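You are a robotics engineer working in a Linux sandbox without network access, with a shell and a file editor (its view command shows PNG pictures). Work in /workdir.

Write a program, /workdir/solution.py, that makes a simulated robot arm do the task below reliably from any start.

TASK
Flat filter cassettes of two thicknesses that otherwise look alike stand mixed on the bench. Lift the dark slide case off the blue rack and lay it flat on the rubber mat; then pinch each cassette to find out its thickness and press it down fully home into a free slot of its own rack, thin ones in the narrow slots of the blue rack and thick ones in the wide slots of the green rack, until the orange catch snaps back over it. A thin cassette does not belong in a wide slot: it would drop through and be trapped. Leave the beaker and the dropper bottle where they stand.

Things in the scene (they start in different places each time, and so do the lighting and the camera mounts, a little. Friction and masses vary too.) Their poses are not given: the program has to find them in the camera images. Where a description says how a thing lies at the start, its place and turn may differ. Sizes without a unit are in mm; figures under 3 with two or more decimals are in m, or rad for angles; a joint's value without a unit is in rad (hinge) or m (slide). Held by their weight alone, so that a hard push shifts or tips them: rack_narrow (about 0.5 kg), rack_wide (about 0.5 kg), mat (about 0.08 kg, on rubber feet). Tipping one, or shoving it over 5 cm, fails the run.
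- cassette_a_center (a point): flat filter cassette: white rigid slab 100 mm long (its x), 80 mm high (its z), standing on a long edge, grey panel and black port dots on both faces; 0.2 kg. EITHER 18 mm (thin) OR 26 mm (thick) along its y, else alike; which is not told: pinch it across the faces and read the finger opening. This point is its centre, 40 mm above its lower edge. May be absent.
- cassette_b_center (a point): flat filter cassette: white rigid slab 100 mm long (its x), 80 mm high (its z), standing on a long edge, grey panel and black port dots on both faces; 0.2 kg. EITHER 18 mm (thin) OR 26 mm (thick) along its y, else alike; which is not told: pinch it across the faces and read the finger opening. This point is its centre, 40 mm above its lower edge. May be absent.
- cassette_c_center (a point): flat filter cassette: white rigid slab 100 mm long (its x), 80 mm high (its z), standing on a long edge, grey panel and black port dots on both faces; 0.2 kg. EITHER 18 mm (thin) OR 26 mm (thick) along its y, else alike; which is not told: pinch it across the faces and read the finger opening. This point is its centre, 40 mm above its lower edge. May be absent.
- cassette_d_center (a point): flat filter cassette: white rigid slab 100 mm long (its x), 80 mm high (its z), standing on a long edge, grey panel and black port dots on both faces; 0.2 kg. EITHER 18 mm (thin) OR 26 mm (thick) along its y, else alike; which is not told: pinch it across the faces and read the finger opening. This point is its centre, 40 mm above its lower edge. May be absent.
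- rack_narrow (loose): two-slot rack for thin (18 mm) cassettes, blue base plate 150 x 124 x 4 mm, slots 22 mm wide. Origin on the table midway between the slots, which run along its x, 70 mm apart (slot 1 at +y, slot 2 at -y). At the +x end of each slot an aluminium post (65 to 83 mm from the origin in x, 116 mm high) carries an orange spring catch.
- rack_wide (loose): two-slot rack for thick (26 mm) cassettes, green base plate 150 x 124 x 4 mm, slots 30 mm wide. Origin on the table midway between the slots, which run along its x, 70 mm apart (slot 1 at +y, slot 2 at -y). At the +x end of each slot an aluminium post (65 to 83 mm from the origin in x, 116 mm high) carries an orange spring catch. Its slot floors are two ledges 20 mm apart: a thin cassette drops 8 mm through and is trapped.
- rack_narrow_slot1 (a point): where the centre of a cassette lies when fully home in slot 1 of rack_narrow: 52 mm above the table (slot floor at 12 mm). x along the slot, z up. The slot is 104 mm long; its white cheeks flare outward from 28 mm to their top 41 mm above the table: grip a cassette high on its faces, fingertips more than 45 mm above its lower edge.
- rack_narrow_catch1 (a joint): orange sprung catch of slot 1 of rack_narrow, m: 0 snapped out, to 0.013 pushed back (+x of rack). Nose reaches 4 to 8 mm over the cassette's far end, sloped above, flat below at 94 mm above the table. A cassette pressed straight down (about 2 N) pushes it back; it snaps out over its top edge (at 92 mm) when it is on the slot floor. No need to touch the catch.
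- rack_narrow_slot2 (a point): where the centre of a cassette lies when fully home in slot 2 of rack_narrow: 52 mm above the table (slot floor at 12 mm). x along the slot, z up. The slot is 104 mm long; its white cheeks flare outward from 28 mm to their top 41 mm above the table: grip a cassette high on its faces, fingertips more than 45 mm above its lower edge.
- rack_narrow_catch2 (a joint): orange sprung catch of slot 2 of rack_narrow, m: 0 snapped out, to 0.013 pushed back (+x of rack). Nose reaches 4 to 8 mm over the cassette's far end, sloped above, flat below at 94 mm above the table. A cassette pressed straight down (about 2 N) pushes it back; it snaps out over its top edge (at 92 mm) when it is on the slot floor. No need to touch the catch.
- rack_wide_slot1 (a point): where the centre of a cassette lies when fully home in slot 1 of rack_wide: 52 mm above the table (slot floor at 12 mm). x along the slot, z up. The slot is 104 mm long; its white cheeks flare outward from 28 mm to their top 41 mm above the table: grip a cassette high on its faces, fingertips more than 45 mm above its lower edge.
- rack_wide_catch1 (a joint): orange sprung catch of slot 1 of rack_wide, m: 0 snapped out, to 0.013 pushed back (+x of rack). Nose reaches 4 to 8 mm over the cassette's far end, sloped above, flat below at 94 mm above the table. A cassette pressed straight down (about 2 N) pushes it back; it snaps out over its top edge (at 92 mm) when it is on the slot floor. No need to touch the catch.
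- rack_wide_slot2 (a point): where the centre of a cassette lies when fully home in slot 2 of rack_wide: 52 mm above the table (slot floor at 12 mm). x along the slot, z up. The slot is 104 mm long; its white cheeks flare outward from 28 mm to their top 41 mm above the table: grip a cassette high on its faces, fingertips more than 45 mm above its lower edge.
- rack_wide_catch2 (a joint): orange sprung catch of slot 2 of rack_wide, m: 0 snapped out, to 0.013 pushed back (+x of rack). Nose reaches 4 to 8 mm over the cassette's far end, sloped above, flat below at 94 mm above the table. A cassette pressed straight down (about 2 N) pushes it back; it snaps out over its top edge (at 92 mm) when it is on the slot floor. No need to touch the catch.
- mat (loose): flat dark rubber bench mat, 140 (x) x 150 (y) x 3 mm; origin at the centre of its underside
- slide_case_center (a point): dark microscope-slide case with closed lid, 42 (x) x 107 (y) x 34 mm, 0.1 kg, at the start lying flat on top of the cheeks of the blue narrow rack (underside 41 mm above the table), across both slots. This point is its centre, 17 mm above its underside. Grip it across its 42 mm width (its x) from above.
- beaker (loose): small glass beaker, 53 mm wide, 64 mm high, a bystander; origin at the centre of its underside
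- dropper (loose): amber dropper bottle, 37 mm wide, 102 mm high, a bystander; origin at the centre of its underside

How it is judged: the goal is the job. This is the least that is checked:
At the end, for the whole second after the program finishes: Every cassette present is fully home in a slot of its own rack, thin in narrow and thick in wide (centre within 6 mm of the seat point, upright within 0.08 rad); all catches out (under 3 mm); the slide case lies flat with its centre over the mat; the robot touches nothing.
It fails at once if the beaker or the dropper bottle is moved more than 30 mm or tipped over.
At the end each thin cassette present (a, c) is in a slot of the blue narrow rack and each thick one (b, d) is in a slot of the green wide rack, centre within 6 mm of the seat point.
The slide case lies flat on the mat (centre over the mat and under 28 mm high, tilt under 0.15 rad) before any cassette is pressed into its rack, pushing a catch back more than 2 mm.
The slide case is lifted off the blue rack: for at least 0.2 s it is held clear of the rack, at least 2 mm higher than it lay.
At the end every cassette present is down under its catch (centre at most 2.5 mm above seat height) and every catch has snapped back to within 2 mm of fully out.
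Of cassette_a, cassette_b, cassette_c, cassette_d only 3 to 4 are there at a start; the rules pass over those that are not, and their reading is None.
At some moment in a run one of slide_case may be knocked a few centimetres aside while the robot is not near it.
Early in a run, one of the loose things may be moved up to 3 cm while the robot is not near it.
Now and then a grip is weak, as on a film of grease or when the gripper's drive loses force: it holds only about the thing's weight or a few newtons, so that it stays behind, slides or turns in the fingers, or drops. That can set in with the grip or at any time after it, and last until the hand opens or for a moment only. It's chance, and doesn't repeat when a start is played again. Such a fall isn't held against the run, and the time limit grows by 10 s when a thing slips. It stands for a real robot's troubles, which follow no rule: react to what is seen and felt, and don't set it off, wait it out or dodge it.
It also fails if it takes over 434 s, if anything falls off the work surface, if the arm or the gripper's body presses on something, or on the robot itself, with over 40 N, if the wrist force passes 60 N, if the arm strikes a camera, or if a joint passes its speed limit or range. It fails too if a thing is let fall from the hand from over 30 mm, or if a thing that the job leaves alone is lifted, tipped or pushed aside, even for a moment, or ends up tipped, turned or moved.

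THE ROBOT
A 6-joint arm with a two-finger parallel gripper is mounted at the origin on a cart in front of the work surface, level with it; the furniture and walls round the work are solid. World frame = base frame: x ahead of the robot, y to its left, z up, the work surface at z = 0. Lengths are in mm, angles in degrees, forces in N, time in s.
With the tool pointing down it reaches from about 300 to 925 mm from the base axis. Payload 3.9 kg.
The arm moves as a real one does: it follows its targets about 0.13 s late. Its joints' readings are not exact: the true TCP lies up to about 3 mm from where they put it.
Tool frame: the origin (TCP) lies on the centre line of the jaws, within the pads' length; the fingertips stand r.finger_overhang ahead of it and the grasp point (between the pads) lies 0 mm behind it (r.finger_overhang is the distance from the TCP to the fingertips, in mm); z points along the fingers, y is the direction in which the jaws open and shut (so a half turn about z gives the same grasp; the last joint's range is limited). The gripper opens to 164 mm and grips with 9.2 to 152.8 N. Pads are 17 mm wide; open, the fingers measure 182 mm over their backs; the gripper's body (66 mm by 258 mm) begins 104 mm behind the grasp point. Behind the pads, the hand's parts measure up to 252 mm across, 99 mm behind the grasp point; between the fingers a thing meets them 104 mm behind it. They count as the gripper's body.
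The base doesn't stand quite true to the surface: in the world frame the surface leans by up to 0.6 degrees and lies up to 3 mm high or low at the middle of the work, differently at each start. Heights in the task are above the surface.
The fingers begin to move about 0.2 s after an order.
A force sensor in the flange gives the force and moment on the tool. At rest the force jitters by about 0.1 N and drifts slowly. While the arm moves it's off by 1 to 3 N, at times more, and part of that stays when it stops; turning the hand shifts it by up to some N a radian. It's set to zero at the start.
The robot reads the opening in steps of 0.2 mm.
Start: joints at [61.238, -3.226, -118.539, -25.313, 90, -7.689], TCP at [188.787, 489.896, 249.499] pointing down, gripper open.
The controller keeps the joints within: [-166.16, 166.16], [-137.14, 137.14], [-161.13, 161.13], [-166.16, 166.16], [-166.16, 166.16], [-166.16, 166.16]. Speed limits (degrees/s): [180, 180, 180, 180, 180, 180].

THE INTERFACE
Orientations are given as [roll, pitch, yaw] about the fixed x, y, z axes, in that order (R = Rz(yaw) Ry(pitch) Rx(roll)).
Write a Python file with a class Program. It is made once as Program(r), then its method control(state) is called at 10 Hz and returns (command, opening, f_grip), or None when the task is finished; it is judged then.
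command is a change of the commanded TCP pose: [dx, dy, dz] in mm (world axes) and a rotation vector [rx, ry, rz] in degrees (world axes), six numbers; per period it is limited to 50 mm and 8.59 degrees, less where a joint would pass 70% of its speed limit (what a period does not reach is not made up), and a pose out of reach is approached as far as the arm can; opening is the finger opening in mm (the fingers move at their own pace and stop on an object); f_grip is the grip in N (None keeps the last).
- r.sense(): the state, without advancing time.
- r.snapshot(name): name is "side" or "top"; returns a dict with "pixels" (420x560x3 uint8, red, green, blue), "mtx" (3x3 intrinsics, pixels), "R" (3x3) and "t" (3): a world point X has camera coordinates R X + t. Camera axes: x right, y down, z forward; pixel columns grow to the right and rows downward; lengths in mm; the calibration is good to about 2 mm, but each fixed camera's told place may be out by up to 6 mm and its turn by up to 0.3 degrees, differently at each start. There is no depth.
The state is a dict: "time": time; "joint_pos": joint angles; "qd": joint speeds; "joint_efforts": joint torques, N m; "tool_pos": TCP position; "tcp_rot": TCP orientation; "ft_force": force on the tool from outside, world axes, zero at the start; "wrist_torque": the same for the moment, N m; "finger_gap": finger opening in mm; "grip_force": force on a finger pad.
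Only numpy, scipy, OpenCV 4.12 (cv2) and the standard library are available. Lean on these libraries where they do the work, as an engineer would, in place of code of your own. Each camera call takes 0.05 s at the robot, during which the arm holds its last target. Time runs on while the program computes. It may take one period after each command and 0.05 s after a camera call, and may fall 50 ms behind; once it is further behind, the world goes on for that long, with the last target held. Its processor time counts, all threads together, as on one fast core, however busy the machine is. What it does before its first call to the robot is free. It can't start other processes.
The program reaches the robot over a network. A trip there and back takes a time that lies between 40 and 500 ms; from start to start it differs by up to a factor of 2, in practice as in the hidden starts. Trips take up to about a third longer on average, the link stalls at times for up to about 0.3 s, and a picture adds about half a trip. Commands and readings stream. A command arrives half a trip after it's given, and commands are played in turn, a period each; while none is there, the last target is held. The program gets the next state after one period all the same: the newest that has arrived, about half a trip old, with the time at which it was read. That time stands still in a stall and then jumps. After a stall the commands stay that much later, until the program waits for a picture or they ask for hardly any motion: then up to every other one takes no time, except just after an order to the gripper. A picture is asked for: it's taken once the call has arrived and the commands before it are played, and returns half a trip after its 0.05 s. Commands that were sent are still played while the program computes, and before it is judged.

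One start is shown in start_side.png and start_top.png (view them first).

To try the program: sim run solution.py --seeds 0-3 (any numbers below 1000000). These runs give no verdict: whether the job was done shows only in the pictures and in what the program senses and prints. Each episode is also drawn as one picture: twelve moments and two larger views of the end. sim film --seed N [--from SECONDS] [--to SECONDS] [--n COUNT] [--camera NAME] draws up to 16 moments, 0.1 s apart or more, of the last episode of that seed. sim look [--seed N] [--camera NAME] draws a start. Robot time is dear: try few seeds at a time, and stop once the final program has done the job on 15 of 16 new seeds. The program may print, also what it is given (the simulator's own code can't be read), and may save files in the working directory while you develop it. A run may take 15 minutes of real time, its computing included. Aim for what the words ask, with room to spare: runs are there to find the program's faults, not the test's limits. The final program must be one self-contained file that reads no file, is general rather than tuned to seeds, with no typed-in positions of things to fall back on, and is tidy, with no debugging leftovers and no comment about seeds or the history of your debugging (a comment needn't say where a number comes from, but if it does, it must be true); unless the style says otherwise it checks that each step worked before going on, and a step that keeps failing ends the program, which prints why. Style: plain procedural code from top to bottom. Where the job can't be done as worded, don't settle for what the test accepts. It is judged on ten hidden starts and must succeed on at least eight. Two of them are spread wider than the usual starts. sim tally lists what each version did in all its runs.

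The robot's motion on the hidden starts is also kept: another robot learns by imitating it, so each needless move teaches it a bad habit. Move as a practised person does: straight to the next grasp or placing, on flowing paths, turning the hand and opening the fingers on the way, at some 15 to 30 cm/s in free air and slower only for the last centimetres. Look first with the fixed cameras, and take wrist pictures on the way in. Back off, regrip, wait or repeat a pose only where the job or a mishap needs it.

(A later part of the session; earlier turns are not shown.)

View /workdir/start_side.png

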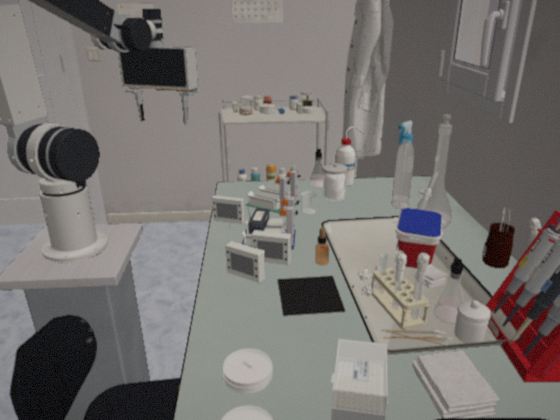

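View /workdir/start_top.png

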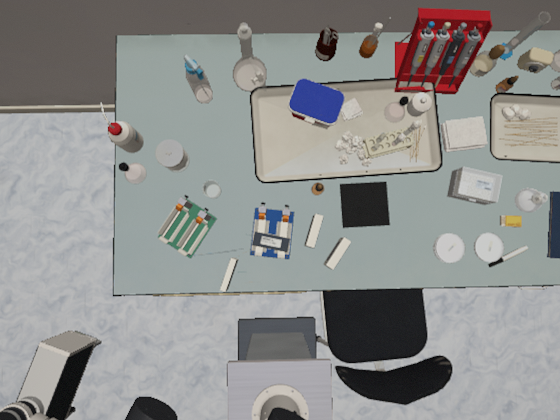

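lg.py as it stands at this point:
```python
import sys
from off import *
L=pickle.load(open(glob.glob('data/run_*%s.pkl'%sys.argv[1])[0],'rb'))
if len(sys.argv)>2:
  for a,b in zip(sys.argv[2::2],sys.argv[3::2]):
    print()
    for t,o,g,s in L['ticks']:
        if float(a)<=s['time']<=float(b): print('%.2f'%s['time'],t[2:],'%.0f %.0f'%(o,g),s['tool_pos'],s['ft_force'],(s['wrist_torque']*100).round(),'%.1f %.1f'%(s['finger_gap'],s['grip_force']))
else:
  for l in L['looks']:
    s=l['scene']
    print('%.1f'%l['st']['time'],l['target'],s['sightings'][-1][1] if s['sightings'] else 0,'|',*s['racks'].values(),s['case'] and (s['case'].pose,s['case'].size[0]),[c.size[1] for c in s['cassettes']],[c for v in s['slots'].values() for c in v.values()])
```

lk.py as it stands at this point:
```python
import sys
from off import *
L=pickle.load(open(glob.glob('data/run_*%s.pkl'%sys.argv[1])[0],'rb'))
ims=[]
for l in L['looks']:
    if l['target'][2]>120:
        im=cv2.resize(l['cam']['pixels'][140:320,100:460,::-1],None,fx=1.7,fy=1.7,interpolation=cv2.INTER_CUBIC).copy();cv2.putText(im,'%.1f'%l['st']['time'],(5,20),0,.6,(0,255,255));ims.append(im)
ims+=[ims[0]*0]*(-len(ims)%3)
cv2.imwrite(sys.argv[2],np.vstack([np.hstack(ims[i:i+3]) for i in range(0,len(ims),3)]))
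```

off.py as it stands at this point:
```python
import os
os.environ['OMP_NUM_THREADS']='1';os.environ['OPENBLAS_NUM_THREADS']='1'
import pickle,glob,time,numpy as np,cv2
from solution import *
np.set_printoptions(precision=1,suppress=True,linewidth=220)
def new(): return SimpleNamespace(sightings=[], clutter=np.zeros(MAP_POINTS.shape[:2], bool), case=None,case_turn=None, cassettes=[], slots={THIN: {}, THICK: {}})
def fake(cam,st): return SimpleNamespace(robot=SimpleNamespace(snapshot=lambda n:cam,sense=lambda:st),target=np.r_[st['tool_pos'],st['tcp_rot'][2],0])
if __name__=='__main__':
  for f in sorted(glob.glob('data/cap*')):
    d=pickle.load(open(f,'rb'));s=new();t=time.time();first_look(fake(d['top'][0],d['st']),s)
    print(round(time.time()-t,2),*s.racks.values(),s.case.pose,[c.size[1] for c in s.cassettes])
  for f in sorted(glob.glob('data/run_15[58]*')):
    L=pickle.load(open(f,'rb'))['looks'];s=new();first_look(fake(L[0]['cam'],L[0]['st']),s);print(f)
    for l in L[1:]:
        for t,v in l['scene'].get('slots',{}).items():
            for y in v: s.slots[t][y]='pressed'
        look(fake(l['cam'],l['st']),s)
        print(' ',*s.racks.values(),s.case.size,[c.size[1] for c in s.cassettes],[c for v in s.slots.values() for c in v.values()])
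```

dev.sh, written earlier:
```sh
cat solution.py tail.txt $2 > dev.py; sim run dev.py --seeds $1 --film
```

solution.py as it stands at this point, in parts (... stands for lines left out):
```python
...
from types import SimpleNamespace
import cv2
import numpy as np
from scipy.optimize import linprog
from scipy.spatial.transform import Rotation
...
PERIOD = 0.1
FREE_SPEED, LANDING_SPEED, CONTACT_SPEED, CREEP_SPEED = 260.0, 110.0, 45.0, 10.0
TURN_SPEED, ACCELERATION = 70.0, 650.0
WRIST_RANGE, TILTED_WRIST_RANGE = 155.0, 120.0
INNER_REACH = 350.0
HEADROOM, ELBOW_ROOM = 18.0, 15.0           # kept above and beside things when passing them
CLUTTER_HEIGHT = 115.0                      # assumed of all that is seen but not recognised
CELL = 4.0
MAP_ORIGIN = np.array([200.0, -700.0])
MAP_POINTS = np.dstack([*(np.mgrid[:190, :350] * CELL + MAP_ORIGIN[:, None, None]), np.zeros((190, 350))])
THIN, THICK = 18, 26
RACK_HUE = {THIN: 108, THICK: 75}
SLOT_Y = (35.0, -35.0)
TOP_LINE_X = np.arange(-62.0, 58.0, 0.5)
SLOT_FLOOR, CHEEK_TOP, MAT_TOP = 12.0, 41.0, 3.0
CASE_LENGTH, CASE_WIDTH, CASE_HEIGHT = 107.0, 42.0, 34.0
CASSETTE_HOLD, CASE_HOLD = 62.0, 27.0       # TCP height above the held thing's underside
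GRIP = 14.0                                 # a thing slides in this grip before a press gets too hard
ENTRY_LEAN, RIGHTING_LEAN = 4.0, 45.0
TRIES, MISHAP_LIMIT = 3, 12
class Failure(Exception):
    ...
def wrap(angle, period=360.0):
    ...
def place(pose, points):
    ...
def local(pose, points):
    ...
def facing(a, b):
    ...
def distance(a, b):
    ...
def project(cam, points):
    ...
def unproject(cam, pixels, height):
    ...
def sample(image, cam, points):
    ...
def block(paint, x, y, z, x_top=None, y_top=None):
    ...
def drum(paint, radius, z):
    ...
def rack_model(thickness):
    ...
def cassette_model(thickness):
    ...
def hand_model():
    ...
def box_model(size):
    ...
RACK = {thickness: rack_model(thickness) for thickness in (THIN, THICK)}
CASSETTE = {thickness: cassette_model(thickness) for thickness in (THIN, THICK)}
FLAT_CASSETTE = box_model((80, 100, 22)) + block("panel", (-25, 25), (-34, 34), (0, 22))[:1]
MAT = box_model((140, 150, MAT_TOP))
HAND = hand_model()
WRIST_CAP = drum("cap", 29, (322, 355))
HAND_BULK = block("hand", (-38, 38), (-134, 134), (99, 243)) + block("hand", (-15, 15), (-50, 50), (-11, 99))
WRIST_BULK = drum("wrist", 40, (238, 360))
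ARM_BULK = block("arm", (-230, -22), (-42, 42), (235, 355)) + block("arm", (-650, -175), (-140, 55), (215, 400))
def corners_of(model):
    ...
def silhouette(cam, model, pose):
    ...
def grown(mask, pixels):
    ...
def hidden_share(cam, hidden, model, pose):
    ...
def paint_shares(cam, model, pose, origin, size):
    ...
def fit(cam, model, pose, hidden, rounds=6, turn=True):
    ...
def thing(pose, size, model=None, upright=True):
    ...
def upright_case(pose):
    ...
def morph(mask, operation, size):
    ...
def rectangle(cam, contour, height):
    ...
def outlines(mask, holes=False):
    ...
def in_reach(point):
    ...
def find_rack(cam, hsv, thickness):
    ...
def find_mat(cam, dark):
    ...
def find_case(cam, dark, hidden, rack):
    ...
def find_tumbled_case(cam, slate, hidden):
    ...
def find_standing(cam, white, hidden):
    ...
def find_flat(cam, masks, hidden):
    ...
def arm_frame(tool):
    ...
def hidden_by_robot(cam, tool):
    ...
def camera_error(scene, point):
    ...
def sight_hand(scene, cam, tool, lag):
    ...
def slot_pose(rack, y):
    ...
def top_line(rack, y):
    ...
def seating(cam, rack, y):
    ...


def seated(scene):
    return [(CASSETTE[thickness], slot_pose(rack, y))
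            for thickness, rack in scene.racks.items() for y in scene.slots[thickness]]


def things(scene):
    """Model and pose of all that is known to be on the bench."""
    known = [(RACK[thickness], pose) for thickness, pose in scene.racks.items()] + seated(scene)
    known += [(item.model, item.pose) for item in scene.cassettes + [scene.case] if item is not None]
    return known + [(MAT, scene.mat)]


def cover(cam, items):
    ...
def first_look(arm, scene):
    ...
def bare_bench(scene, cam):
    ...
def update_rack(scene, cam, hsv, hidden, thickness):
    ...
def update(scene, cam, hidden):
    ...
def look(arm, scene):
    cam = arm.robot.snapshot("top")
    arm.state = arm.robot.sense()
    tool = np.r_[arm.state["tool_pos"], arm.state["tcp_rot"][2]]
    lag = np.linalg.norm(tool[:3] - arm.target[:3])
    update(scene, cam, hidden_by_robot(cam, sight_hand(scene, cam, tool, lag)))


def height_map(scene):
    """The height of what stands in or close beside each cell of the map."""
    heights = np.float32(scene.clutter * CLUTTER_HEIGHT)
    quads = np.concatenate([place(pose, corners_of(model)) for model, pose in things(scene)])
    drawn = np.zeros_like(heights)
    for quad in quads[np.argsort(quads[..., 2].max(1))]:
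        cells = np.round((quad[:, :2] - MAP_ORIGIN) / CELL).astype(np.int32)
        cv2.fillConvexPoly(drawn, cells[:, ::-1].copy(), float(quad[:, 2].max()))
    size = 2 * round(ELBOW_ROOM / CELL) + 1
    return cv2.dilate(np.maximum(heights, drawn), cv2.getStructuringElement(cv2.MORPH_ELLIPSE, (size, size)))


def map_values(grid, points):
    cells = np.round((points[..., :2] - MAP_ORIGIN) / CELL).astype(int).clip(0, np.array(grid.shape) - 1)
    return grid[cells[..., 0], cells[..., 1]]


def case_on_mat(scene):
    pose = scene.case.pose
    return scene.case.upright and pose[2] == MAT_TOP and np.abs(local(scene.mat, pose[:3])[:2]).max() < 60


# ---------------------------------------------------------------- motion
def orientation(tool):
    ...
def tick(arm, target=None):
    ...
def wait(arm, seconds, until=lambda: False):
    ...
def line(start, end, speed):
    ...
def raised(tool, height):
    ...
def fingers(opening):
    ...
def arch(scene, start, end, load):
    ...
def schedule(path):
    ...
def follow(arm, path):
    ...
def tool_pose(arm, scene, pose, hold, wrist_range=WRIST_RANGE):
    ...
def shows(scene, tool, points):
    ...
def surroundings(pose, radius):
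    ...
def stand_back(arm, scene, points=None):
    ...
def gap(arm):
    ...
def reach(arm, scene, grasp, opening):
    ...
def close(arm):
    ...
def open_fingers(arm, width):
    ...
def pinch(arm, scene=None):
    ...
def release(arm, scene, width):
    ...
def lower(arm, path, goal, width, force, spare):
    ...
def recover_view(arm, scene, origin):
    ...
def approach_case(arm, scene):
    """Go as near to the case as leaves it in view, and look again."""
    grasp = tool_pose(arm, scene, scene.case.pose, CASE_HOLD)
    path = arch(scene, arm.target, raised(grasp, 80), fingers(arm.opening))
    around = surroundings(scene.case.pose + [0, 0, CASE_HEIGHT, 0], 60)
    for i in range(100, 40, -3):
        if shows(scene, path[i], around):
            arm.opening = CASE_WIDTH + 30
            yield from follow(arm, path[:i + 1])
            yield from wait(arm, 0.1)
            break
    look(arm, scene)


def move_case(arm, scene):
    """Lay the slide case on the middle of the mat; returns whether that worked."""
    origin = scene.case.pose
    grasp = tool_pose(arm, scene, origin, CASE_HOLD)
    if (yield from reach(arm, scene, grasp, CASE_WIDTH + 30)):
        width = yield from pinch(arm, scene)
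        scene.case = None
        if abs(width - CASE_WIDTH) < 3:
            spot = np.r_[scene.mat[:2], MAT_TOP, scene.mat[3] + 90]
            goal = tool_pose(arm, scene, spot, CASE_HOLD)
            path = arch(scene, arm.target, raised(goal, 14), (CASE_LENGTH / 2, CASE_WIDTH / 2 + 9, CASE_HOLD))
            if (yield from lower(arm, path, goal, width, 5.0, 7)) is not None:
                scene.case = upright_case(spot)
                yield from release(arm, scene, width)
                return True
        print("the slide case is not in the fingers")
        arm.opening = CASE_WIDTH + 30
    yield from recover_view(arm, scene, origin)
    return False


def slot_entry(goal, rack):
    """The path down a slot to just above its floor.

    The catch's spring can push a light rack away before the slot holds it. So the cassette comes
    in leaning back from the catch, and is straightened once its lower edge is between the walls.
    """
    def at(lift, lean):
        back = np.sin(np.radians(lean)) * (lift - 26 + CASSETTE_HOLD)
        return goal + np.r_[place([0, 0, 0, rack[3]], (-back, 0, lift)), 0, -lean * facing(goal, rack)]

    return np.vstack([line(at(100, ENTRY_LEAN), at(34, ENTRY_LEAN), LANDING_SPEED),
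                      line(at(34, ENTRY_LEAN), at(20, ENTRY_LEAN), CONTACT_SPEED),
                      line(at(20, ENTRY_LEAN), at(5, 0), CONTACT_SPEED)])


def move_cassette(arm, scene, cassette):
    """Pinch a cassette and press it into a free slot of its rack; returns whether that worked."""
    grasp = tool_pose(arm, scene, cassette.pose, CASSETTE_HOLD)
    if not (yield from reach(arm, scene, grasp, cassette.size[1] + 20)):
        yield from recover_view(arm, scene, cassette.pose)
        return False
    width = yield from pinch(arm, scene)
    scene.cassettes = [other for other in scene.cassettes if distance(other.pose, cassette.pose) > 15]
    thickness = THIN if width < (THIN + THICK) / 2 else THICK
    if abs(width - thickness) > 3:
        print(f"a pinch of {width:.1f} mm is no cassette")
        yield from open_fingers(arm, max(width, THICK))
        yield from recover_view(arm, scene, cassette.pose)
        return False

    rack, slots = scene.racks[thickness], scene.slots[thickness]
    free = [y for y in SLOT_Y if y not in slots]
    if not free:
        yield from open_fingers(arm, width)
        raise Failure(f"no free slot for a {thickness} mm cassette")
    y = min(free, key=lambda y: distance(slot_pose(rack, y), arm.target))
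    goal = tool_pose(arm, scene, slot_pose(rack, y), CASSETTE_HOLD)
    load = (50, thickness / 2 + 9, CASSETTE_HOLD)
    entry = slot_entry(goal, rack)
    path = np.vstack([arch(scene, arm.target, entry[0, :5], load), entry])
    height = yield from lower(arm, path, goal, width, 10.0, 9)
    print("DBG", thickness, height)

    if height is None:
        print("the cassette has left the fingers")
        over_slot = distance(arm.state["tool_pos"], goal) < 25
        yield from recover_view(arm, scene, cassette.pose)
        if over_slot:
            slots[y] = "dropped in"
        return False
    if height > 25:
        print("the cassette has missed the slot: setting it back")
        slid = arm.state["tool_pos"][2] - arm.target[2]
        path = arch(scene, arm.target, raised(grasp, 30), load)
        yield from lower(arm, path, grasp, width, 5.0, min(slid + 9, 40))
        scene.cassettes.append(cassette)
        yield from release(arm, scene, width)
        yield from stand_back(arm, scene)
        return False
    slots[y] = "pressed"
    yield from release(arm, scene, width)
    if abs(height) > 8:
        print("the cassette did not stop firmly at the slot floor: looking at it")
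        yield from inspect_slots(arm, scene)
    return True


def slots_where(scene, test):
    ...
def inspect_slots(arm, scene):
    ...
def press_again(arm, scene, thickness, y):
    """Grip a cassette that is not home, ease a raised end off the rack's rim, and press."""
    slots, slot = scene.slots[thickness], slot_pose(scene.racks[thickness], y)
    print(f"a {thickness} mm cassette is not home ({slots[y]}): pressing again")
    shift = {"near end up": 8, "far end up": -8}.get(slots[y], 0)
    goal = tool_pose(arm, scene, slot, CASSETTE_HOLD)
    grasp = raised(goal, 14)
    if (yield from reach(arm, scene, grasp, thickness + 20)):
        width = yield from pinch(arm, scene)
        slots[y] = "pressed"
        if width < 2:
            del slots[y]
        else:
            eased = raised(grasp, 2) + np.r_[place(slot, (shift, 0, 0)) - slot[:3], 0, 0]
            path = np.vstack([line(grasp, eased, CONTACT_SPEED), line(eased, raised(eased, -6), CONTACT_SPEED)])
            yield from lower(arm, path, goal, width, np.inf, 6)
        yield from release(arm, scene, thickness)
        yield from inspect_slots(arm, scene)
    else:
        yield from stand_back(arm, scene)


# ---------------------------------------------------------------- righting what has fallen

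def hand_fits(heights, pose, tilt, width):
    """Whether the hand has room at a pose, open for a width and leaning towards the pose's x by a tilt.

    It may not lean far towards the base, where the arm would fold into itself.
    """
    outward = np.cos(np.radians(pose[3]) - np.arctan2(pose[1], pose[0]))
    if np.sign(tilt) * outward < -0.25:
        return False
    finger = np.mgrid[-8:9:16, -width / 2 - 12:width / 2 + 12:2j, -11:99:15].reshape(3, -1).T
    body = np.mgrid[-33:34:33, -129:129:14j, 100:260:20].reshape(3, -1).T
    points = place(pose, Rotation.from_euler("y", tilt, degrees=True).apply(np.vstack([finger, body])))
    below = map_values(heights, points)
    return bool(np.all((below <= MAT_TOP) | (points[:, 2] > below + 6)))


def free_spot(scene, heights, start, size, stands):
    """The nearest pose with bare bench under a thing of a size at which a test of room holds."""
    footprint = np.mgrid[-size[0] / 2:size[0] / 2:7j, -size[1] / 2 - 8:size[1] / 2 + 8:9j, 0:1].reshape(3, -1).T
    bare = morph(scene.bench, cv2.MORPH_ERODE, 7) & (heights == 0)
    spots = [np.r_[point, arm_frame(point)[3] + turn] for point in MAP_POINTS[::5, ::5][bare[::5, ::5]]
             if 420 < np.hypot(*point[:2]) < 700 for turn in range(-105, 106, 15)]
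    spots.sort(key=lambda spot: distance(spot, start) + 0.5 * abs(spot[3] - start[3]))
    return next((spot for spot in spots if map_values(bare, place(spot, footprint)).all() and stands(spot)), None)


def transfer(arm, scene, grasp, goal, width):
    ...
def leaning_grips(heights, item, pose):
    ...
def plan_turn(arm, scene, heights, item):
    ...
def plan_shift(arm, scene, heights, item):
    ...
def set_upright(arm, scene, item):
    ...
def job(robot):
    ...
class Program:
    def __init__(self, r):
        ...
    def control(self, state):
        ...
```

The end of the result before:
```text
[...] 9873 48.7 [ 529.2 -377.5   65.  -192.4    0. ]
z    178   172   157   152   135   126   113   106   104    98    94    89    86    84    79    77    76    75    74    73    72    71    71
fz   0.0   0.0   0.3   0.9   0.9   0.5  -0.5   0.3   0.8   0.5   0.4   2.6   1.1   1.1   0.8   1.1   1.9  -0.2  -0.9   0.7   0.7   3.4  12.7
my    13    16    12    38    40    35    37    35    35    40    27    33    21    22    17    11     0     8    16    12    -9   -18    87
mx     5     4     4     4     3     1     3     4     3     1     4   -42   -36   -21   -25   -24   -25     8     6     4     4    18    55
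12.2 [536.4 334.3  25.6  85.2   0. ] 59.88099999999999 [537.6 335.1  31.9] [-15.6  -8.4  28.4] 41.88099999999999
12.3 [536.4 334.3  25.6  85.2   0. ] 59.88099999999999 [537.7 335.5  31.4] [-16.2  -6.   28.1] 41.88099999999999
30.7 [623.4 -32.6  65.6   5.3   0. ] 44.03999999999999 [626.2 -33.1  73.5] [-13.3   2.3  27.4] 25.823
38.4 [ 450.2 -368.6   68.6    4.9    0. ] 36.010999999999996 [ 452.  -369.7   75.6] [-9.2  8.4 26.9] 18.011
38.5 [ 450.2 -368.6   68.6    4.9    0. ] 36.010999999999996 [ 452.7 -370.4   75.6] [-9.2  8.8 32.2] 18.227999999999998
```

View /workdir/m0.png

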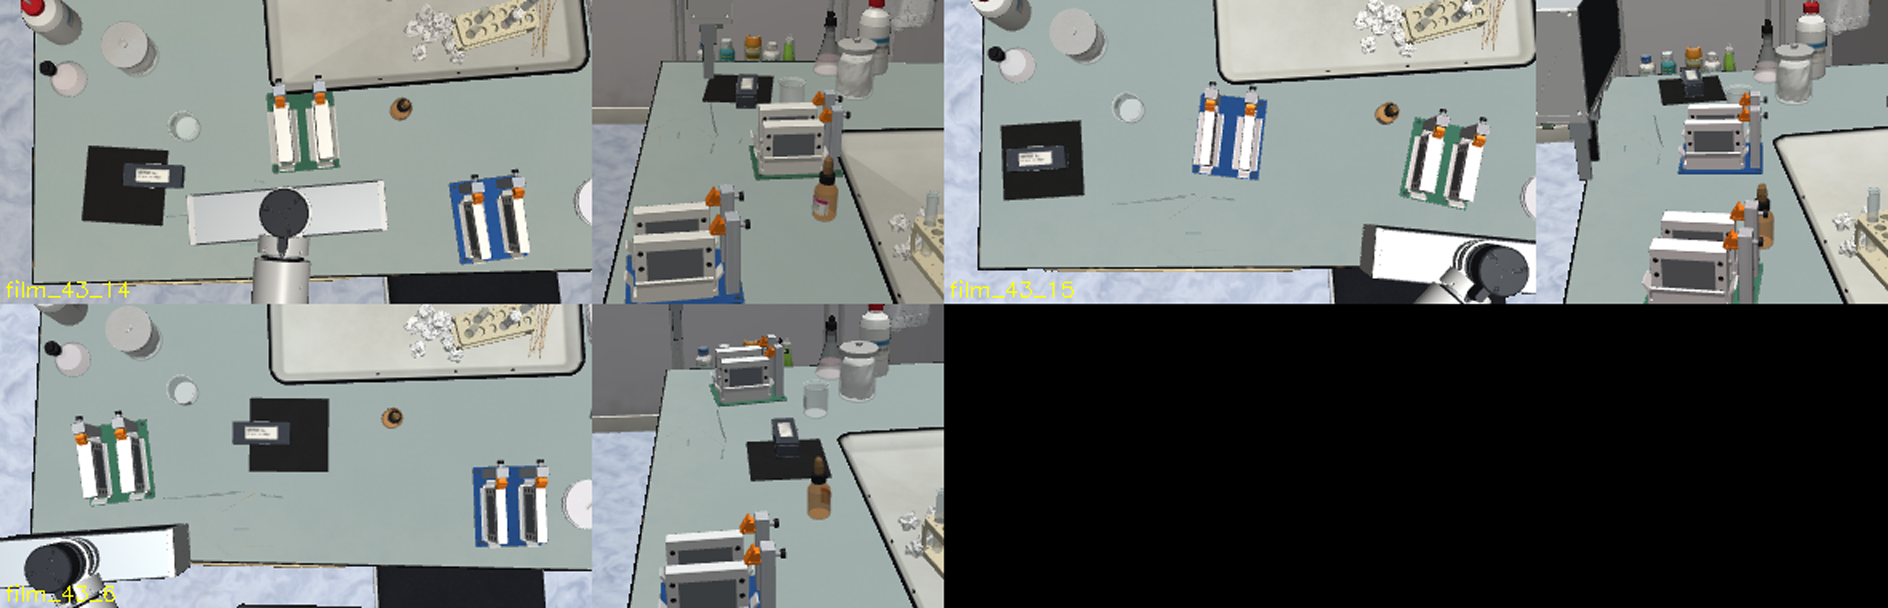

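```bash
cd /workdir; python3 - <<'E'
s=open('solution.py').read()
def sub(a,b):
    global s
    assert s.count(a)==1,a
    s=s.replace(a,b)
def between(a,b,new):
    global s
    i=s.index(a);j=s.index(b,i);s=s[:i]+new+s[j:]
between('def move_case(','def slot_entry','''def move_case(arm, scene):
    """Lay the slide case on the middle of the mat; returns whether that worked."""
    origin = scene.case.pose
    turn, length, width = 0, CASE_LENGTH, CASE_WIDTH
    if origin[2] == MAT_TOP:
        heights, grip = height_map(scene, without=scene.case), origin + [0, 0, CASE_HOLD, 0]
        if not hand_fits(heights, grip, 0, width) and hand_fits(heights, grip + [0, 0, 0, 90], 0, length):
            turn, length, width = 90, width, length
    grasp = tool_pose(arm, scene, origin + [0, 0, 0, turn], CASE_HOLD)
    if (yield from reach(arm, scene, grasp, width + 28)):
        held = yield from pinch(arm, scene)
        scene.case = None
        if abs(held - width) < 3:
            spot = np.r_[scene.mat[:2], MAT_TOP, scene.mat[3] + 90]
            goal = tool_pose(arm, scene, spot + [0, 0, 0, turn], CASE_HOLD)
            path = arch(scene, arm.target, raised(goal, 14), (length / 2, width / 2 + 9, CASE_HOLD))
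            if (yield from lower(arm, path, goal, held, 5.0, 6)) is not None:
                scene.case = upright_case(spot)
                yield from release(arm, scene, held)
                return True
        print("the slide case is not in the fingers")
        yield from open_fingers(arm, max(held, width))
    yield from recover_view(arm, scene, origin)
    return False


''')
sub('arm.opening = CASE_WIDTH + 30','arm.opening = CASE_WIDTH + 28')
sub('def things(scene):','def things(scene, without=None):')
sub('if item is not None]','if item and item is not without]')
sub('def height_map(scene):','def height_map(scene, without=None):')
sub('for model, pose in things(scene)])','for model, pose in things(scene, without)])')
sub('''    slots[y] = "pressed"
    yield from release(arm, scene, width)
''','''    slots[y] = "pressed"
    rack[:3] = place(rack, (2, 0, 0))       # pressing tends to shift the rack; a guess until it is seen again
    yield from release(arm, scene, width)
''')
i=s.index('def hand_fits');j=s.index('def free_spot');blk=s[i:j];s=s[:i]+s[j:]
sub('def case_on_mat',blk+'def case_on_mat')
open('solution.py','w').write(s)
E
cat > x4.txt <<'E'
_tp=tool_pose; _N=[0]
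def tool_pose(arm, scene, pose, hold, *a):
    if pose[2]==SLOT_FLOOR and hold==CASSETTE_HOLD and arm.opening==0:
        _N[0]+=1
        off={1:(-12,0,0),2:(0,17,0),4:(11,0,0)}.get(_N[0],(0,0,0)); print('inject',off)
        pose=np.r_[place(pose,off),pose[3]]
    return _tp(arm,scene,pose,hold,*a)
E
cat > x5.txt <<'E'
_lower=lower; _N=[0]
def lower(arm, path, goal, width, force, spare):
    if _N[0]==0:
        _N[0]=1
        yield from follow(arm,np.vstack([path[:-60],line(path[-61,:5],raised(goal,90),150)]))
        a=raised(goal,90); yield from follow(arm,line(a,a+[0,0,0,60,0],100))
        arm.opening=CASE_WIDTH+28; yield from wait(arm,1.2)
        return None
    return (yield from _lower(arm, path, goal, width, force, spare))
_fc=first_look
E
cat > x5.txt <<'E'
# turn the upright case onto its side once, to test the righting
_mc=move_case; _N=[0]
def move_case(arm,scene):
    ok=yield from _mc(arm,scene)
    if ok and not _N[0]:
        _N[0]=1
        scene.case=thing(scene.case.pose+[0,0,0,90],(42.,107.,34.),upright=False); scene.case.pose[2]=3
        item=scene.case
        yield from follow(arm,line(arm.target,raised(arm.target,100),200))
        yield from set_upright(arm,scene,item); scene.case_turn=None
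        return False
    if ok: raise Failure('test over')
    return ok
E
sh dev.sh 16 x4.txt; sh dev.sh 17-18 x5.txt
```

```text
seed 16: ran (72.16 s, 1.11 s of it while the program computed)
  peaks (forces smoothed over 0.04 s; joint_speed as a share of its limit): {'wrist_N': 37.47, 'joint_speed': 0.28}
  printed:
    [13.9] inject (-12, 0, 0)
    [18.6] DBG 26 24.499482277097187
    [18.8] the cassette did not stop firmly at the slot floor: looking at it
    [24.6] inject (0, 17, 0)
    [27.8] DBG 26 30.10737984019643
    [27.8] the cassette has missed the slot: setting it back
    [40.1] inject (0, 0, 0)
    [44.1] DBG 26 2.020813966503681
    [49.3] inject (11, 0, 0)
    [52.0] DBG 18 43.232957875478206
    [52.0] the cassette has missed the slot: setting it back
    [63.0] inject (0, 0, 0)
    [67.0] DBG 18 0.5146699833534569
    [69.8] done: the slide case is on the mat and 3 cassettes are home
    [69.8] data/run_17005802880.pkl
seed 16 drawn, picture: /workdir/pics/film_44_16.png
1 run
seed 17: ran (36.33 s, 0.64 s of it while the program computed)
  peaks (forces smoothed over 0.04 s; joint_speed as a share of its limit): {'wrist_N': 33.31, 'joint_speed': 0.38}
  printed:
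    [12.8] righting the slide case
    [33.9] stopped: test over
    [33.9] data/run_17054395970.pkl
seed 18: ran (35.18 s, 0.52 s of it while the program computed)
  peaks (forces smoothed over 0.04 s; joint_speed as a share of its limit): {'wrist_N': 25.55, 'joint_speed': 0.38}
  printed:
    [13.3] righting the slide case
    [32.6] stopped: test over
    [32.6] data/run_17052902733.pkl
seed 17 drawn, picture: /workdir/pics/film_46_17.png
seed 18 drawn, picture: /workdir/pics/film_46_18.png
2 run
```

```bash
cd /workdir; python3 lg.py 2880 | cut -c1-200; python3 lg.py 5970| cut -c1-200; python3 lg.py 2733| cut -c1-200; python3 lk.py 5970 m1.png; python3 lk.py 2733 m2.png; python3 lk.py 2880 m3.png; python3 -c "
import cv2,numpy as np
cv2.imwrite('m0.png',np.vstack([cv2.imread(f'm{i}.png') for i in (1,2,3)]))"
```

View /workdir/m0.png

```text
3.5 [515.7 228.4 175.3  87.1   0. ] [-8.1 -1.6] | [653.7 122.    0.    1.8] [ 519.7 -301.5    0.     9.7] (array([637. , 131.6,  41. ,  93.9]), 107.0) [18, 26, 26] []
6.1 [644.7 133.1  68.   93.9   0. ] [-5.7 -3.1] | [653.7 122.    0.    1.8] [ 519.7 -301.5    0.     9.7] (array([637. , 131.6,  41. ,  93.9]), 107.0) [26, 18, 26] []
10.9 [497.8 365.3  24.   91.    0. ] [-5.4 -3.5] | [653.7 122.    0.    1.8] [ 519.7 -301.5    0.     9.7] (array([490.5, 363.4,   3. ,  91. ]), 107.0) [26, 18, 26] []
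13.7 [532.1 227.9  62.  109.    0. ] [-6.1 -3. ] | [653.7 122.    0.    1.8] [ 519.7 -301.5    0.     9.7] (array([490.5, 363.4,   3. ,  91. ]), 107.0) [18, 26, 26] []
19.6 [ 507.9 -266.7   75.5    9.7    0. ] [-5.8 -4.4] | [653.7 122.    0.    1.8] [ 521.7 -301.2    0.     9.7] (array([493.4, 362.8,   3. ,  89.8]), 107.0) [18, 26] ['pressed']
21.9 [ 388.  -199.5  175.     3.6    0. ] [-5.5 -3.7] | [653.7 122.    0.    1.8] [ 512.  -304.3    0.     8.5] (array([493.4, 362.8,   3. ,  89.8]), 107.0) [18, 26] ['home']
24.4 [541.4 -79.9  62.   30.1   0. ] [-6.1 -3.8] | [653.7 122.    0.    1.8] [ 511.9 -304.4    0.     8.5] (array([493.4, 364.4,   3. ,  89.8]), 107.0) [18, 26] ['home']
34.5 [541.4 -79.9  33.9  30.1   0. ] [-5.7 -4.5] | [653.7 122.    0.    1.8] [ 511.9 -304.4    0.     8.5] (array([493.4, 364.4,   3. ,  89.8]), 107.0) [18, 26] ['home']
37.2 [352.3 -47.6 190.    0.    0. ] [-4.8 -3.1] | [653.7 122.    0.    1.8] [ 511.9 -304.3    0.     8.4] (array([493.4, 362.8,   3. ,  89.8]), 107.0) [18, 26] ['home']
39.9 [538.7 -83.9  62.   30.2   0. ] [-6.3 -4.4] | [653.7 122.    0.    1.8] [ 512.  -304.4    0.     8.4] (array([493.4, 362.8,   3. ,  89.8]), 107.0) [18, 26] ['home']
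45.2 [ 522.5 -334.8   67.6    8.4    0. ] [-5.9 -5.3] | [653.7 122.    0.    1.8] [ 513.9 -304.1    0.     8.4] (array([493.4, 362.8,   3. ,  89.8]), 107.0) [18] ['home', 'pressed']
49.0 [518.1  91.   62.   -0.6   0. ] [-4.9 -3.6] | [653.7 122.    0.    1.8] [ 513.  -305.1    0.     9. ] (array([493.4, 364.4,   3. ,  89.8]), 107.0) [18] ['home', 'home']
57.5 [518.1  91.   43.3  -0.6   0. ] [-4.8 -3.5] | [672.8 109.6   0.   15.7] [ 512.9 -305.1    0.     9. ] (array([493.4, 364.4,   3. ,  89.8]), 107.0) [18] ['home', 'home']
60.1 [350.2  63.6 190.    0.    0. ] [-4.7 -2.9] | [672.6 109.6   0.   15.7] [ 512.9 -305.1    0.     9.1] (array([493.4, 364.4,   3. ,  89.8]), 107.0) [18] ['home', 'home']
62.9 [564.   89.   62.   -0.8   0. ] [-5.2 -3.9] | [672.6 109.6   0.   15.7] [ 512.9 -305.1    0.     9.1] (array([493.4, 364.4,   3. ,  89.8]), 107.0) [18] ['home', 'home']
68.0 [669.2 146.7  65.6  15.7   0. ] [-3.6 -2.8] | [674.6 110.2   0.   15.7] [ 512.9 -305.2    0.     9.1] (array([493.4, 364.4,   3. ,  89.8]), 107.0) [] ['pressed', 'home', 'home']
70.6 [508.2 112.3 170.    7.8   0. ] [-4.2 -3.3] | [675.2 109.7   0.   14.9] [ 512.9 -305.1    0.     9.1] (array([493.4, 364.4,   3. ,  89.8]), 107.0) [] ['home', 'home', 'home']
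2.3 [279.9 458.6 209.   79.3   0. ] [-6.1  2.6] | [438.4 425.1   0.   10.4] [611.8  64.2   0.  -14.5] (array([419. , 411.6,  41. ,  95.2]), 107.0) [26, 26, 18] []
4.6 [424.8 409.1  68.   95.2   0. ] [-5.3  2.5] | [438.4 425.1   0.   10.4] [611.8  64.2   0.  -14.5] (array([419. , 411.6,  41. ,  95.2]), 107.0) [26, 26, 18] []
11.8 [ 531.8 -386.3   24.    90.3    0. ] [-5.6  4.4] | [438.4 425.5   0.   10.2] [611.8  64.2   0.  -14.5] (array([ 526.9, -384.2,    3. ,   90.3]), 107.0) [26, 26, 18] []
26.9 [352.8  40.9 190.    0.    0. ] [-4.1  3. ] | [438.3 425.5   0.   10.2] [611.8  64.2   0.  -14.5] (array([404. ,  19.5,   3. , 104. ]), 107.0) [26, 26, 18] []
29.7 [408.6  16.3  30.  -76.    0. ] [-5.8  3.8] | [438.3 425.5   0.   10.2] [611.8  64.2   0.  -14.5] (array([404. ,  19.5,   3. , 104. ]), 107.0) [26, 26, 18] []
34.7 [ 532.8 -388.6   24.7  -89.8    0. ] [-5.4  3.3] | [438.3 425.5   0.   10.2] [611.8  64.2   0.  -14.5] (array([ 527.3, -384.4,    3. ,   90.2]), 107.0) [26, 26, 18] []
2.7 [311.5 460.9 209.   72.7   0. ] [1.2 2.7] | [510.8 404.8   0.  -15.6] [621.5  -9.4   0.    1.7] (array([498.7, 417.1,  41. ,  78.4]), 107.0) [26, 18, 18, 26] []
5.7 [497.6 414.5  68.   78.4   0. ] [1.3 3.3] | [510.8 404.8   0.  -15.6] [621.5  -9.4   0.    1.7] (array([498.7, 417.1,  41. ,  78.4]), 107.0) [26, 18, 18, 26] []
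12.3 [ 540.1 -359.8   24.    92.7    0. ] [2.2 7.1] | [510.9 404.9   0.  -15.6] [621.5  -9.4   0.    1.7] (array([ 541.1, -357.2,    3. ,   92.7]), 107.0) [18, 18, 26, 26] []
27.1 [ 267.6 -229.1  190.     0.     0. ] [3.7 4.3] | [510.9 405.    0.  -15.6] [621.5  -9.4   0.    1.7] (array([ 458.3, -334.7,    3. ,   89.6]), 107.0) [26, 18, 18, 26] []
30.3 [ 455.6 -340.6   30.    89.6    0. ] [2.5 7.6] | [510.9 405.    0.  -15.6] [621.5  -9.4   0.    1.7] (array([ 458.3, -334.7,    3. ,   89.6]), 107.0) [26, 18, 18, 26] []
33.5 [ 538.7 -364.    24.7   92.7    0. ] [2.2 6.9] | [510.9 405.    0.  -15.6] [621.5  -9.4   0.    1.7] (array([ 541.1, -357.2,    3. ,   92.7]), 107.0) [18, 18, 26, 26] []
```

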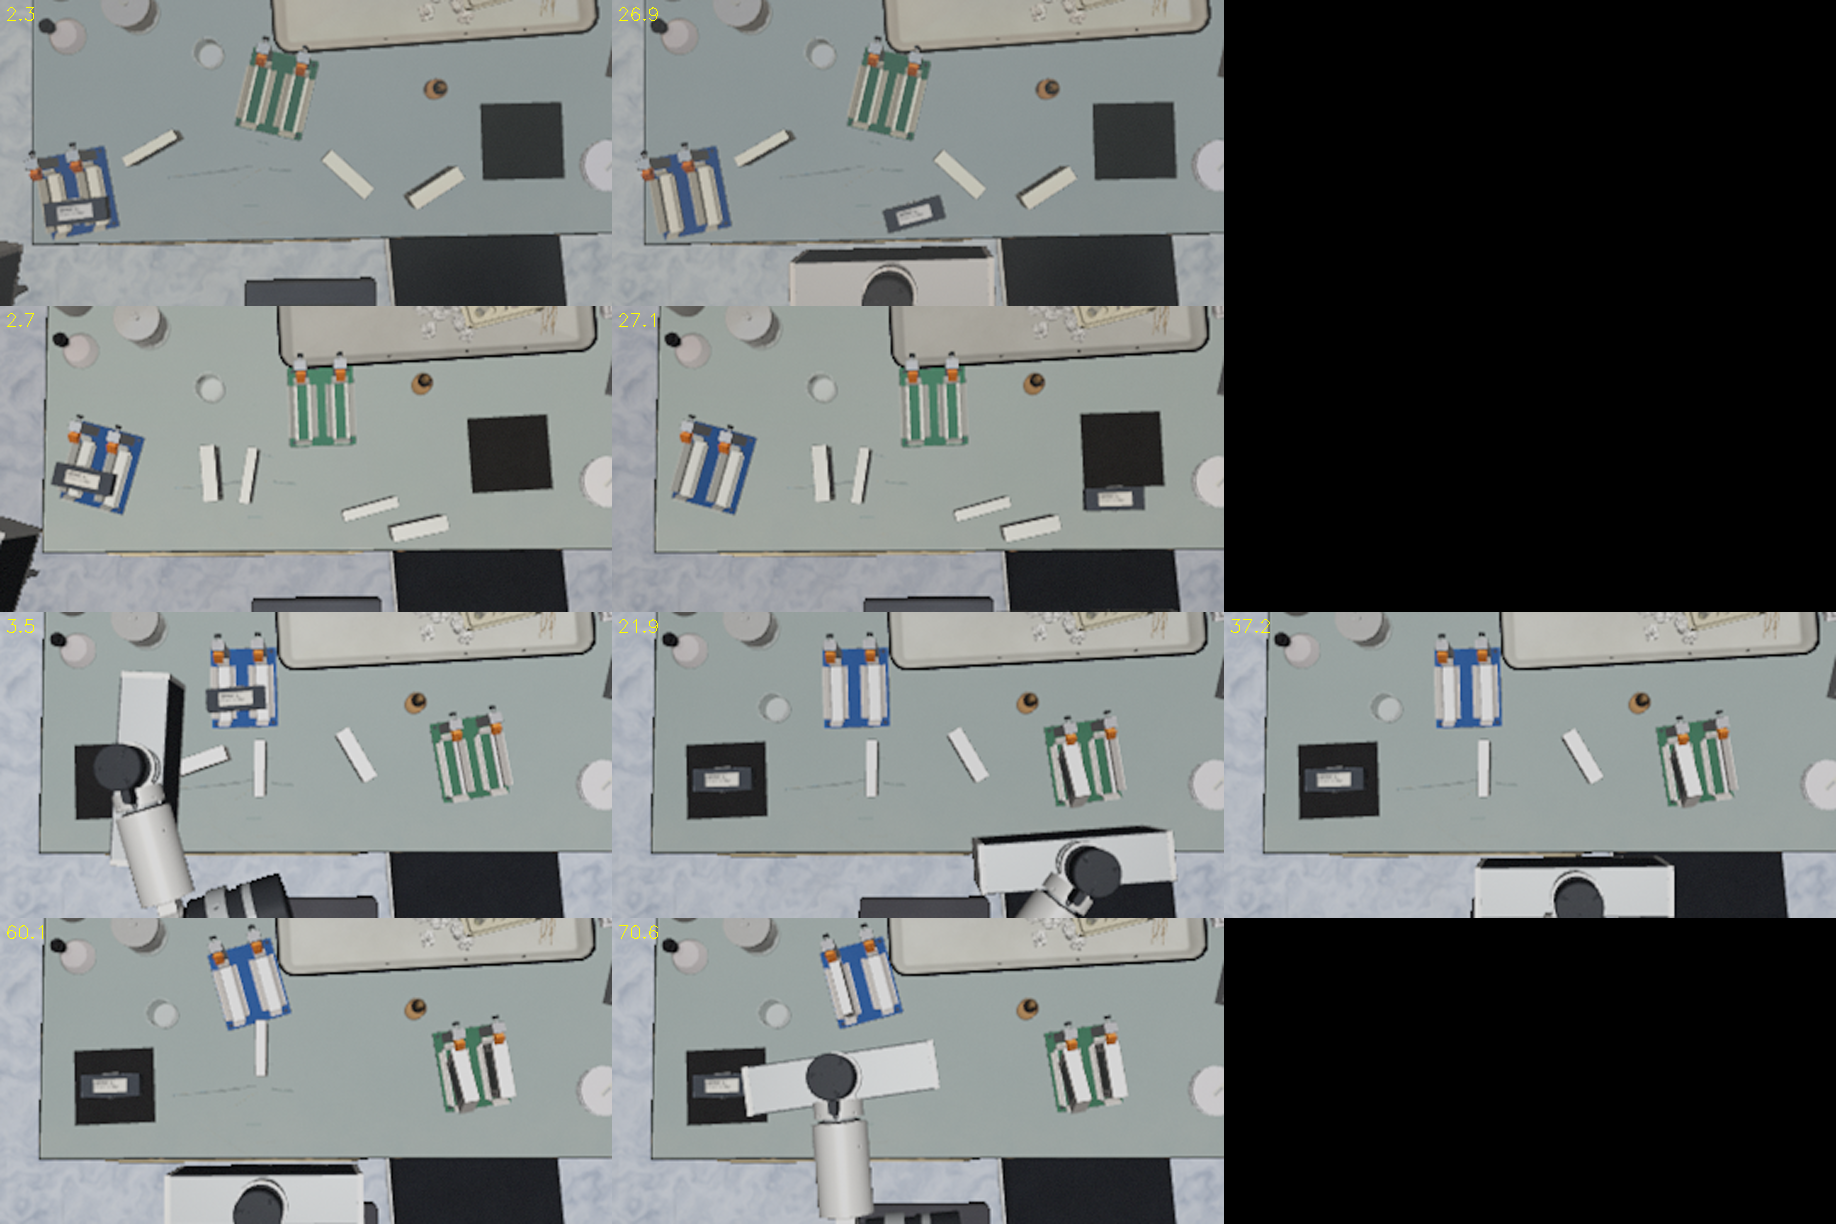

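```bash
cd /workdir; python3 - <<'E'
from off import *
L=pickle.load(open(glob.glob('data/run*2880.pkl')[0],'rb'))['looks'];ims=[]
for l in (L[5],L[-1]):
    c=l['cam'];r=l['scene']['racks'][26]
    g=np.dstack([*np.meshgrid(np.arange(-80,105,.3),np.arange(75,-75,-.3)),np.full((500,617),92)])
    P=project(c,place(r,g)).astype(np.float32);im=cv2.remap(c['pixels'],P[...,0],P[...,1],cv2.INTER_CUBIC)[:,:,::-1].copy()
    for x in(-50,44,50,65,83): im[::6,int((x+80)/.3)]=(0,0,255)
    ims.append(im)
    print(cv2.remap(c['pixels'],project(c,top_line(r,35)).astype(np.float32)[None],None,cv2.INTER_LINEAR)[0,:60:2,0])
a=cv2.imread('pics/film_44_16.png')[675+240:675+340,830:953];ims.append(cv2.resize(a,(617,500),interpolation=cv2.INTER_CUBIC))
cv2.imwrite('m0.png',np.hstack(ims))
E
python3 lg.py 2880 17.6 19.9
```

View /workdir/m0.png

```text
[130 125 124 124 124 124 125 126 126 125 125 124 122 120 136 155 176 189 199 210 212 212 211 211 210 210 210 210 209 209]
[135 131 130 128 128 129 130 130 130 129 128 128 128 133 146 158 173 187 200 209 212 215 216 216 215 215 214 214 214 214]

17.68 [108.1   9.7  -4. ] 0 14 [ 499.5 -268.1  181.2] [-3.4  1.9 -2.6] [ -1.  39. -12.] 25.8 14.0
17.84 [103.6   9.7  -4. ] 0 14 [ 499.8 -268.4  162.5] [-3.5  1.9 -2.8] [  2.  38. -10.] 25.8 14.0
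17.93 [99.1  9.7 -4. ] 0 14 [ 500.4 -268.6  152.5] [-3.6  1.3 -2.5] [  1.  37. -11.] 25.8 14.0
18.04 [94.7  9.7 -4. ] 0 14 [ 501.2 -268.5  140.7] [-4.1  2.  -2.3] [  1.  38. -12.] 25.8 14.0
18.14 [90.8  9.7 -3.1] 0 14 [ 502.  -268.5  129.8] [-3.5  1.3 -2.2] [-1. 37. -8.] 25.8 14.0
18.22 [87.1  9.7 -2.2] 0 14 [ 502.5 -268.3  121.8] [-3.5  1.4 -3.8] [  2.  39. -12.] 25.8 14.0
18.32 [83.3  9.7 -1.2] 0 14 [ 503.  -268.1  112.7] [-3.4  1.6 -3.2] [  1.  37. -11.] 25.8 14.0
18.44 [79.6  9.7 -0.2] 0 14 [ 504.2 -267.9  105.8] [-1.4  3.   5.2] [ 33.  -9. -13.] 25.8 14.0
18.53 [76.5  9.7  0. ] 0 14 [ 505.4 -268.   102.4] [-0.4  2.1  6.4] [ 13. -43. -11.] 25.8 14.0
18.63 [75.5  9.7  0. ] 0 14 [ 506.5 -267.5   98.5] [ 0.9  4.6 16.7] [  85. -107.   13.] 26.0 14.0
18.68 [75.5  9.7  0. ] 44 14 [ 507.2 -267.1   97.1] [1.4 3.5 9.3] [ 51. -92.   6.] 26.0 14.0
18.77 [75.5  9.7  0. ] 44 14 [ 506.7 -266.8   92. ] [-2.2  1.7  5.4] [ 15. -22.  -5.] 25.8 14.0
19.74 [78.6  9.7  0. ] 44 14 [ 508.5 -266.1   76.1] [-3.6  1.7  0.6] [  4.  13. -12.] 43.8 0.0
19.84 [87.8  9.7  0. ] 44 14 [ 508.4 -266.1   76. ] [-3.4  1.9  0.6] [  5.  14. -10.] 43.8 0.0
```

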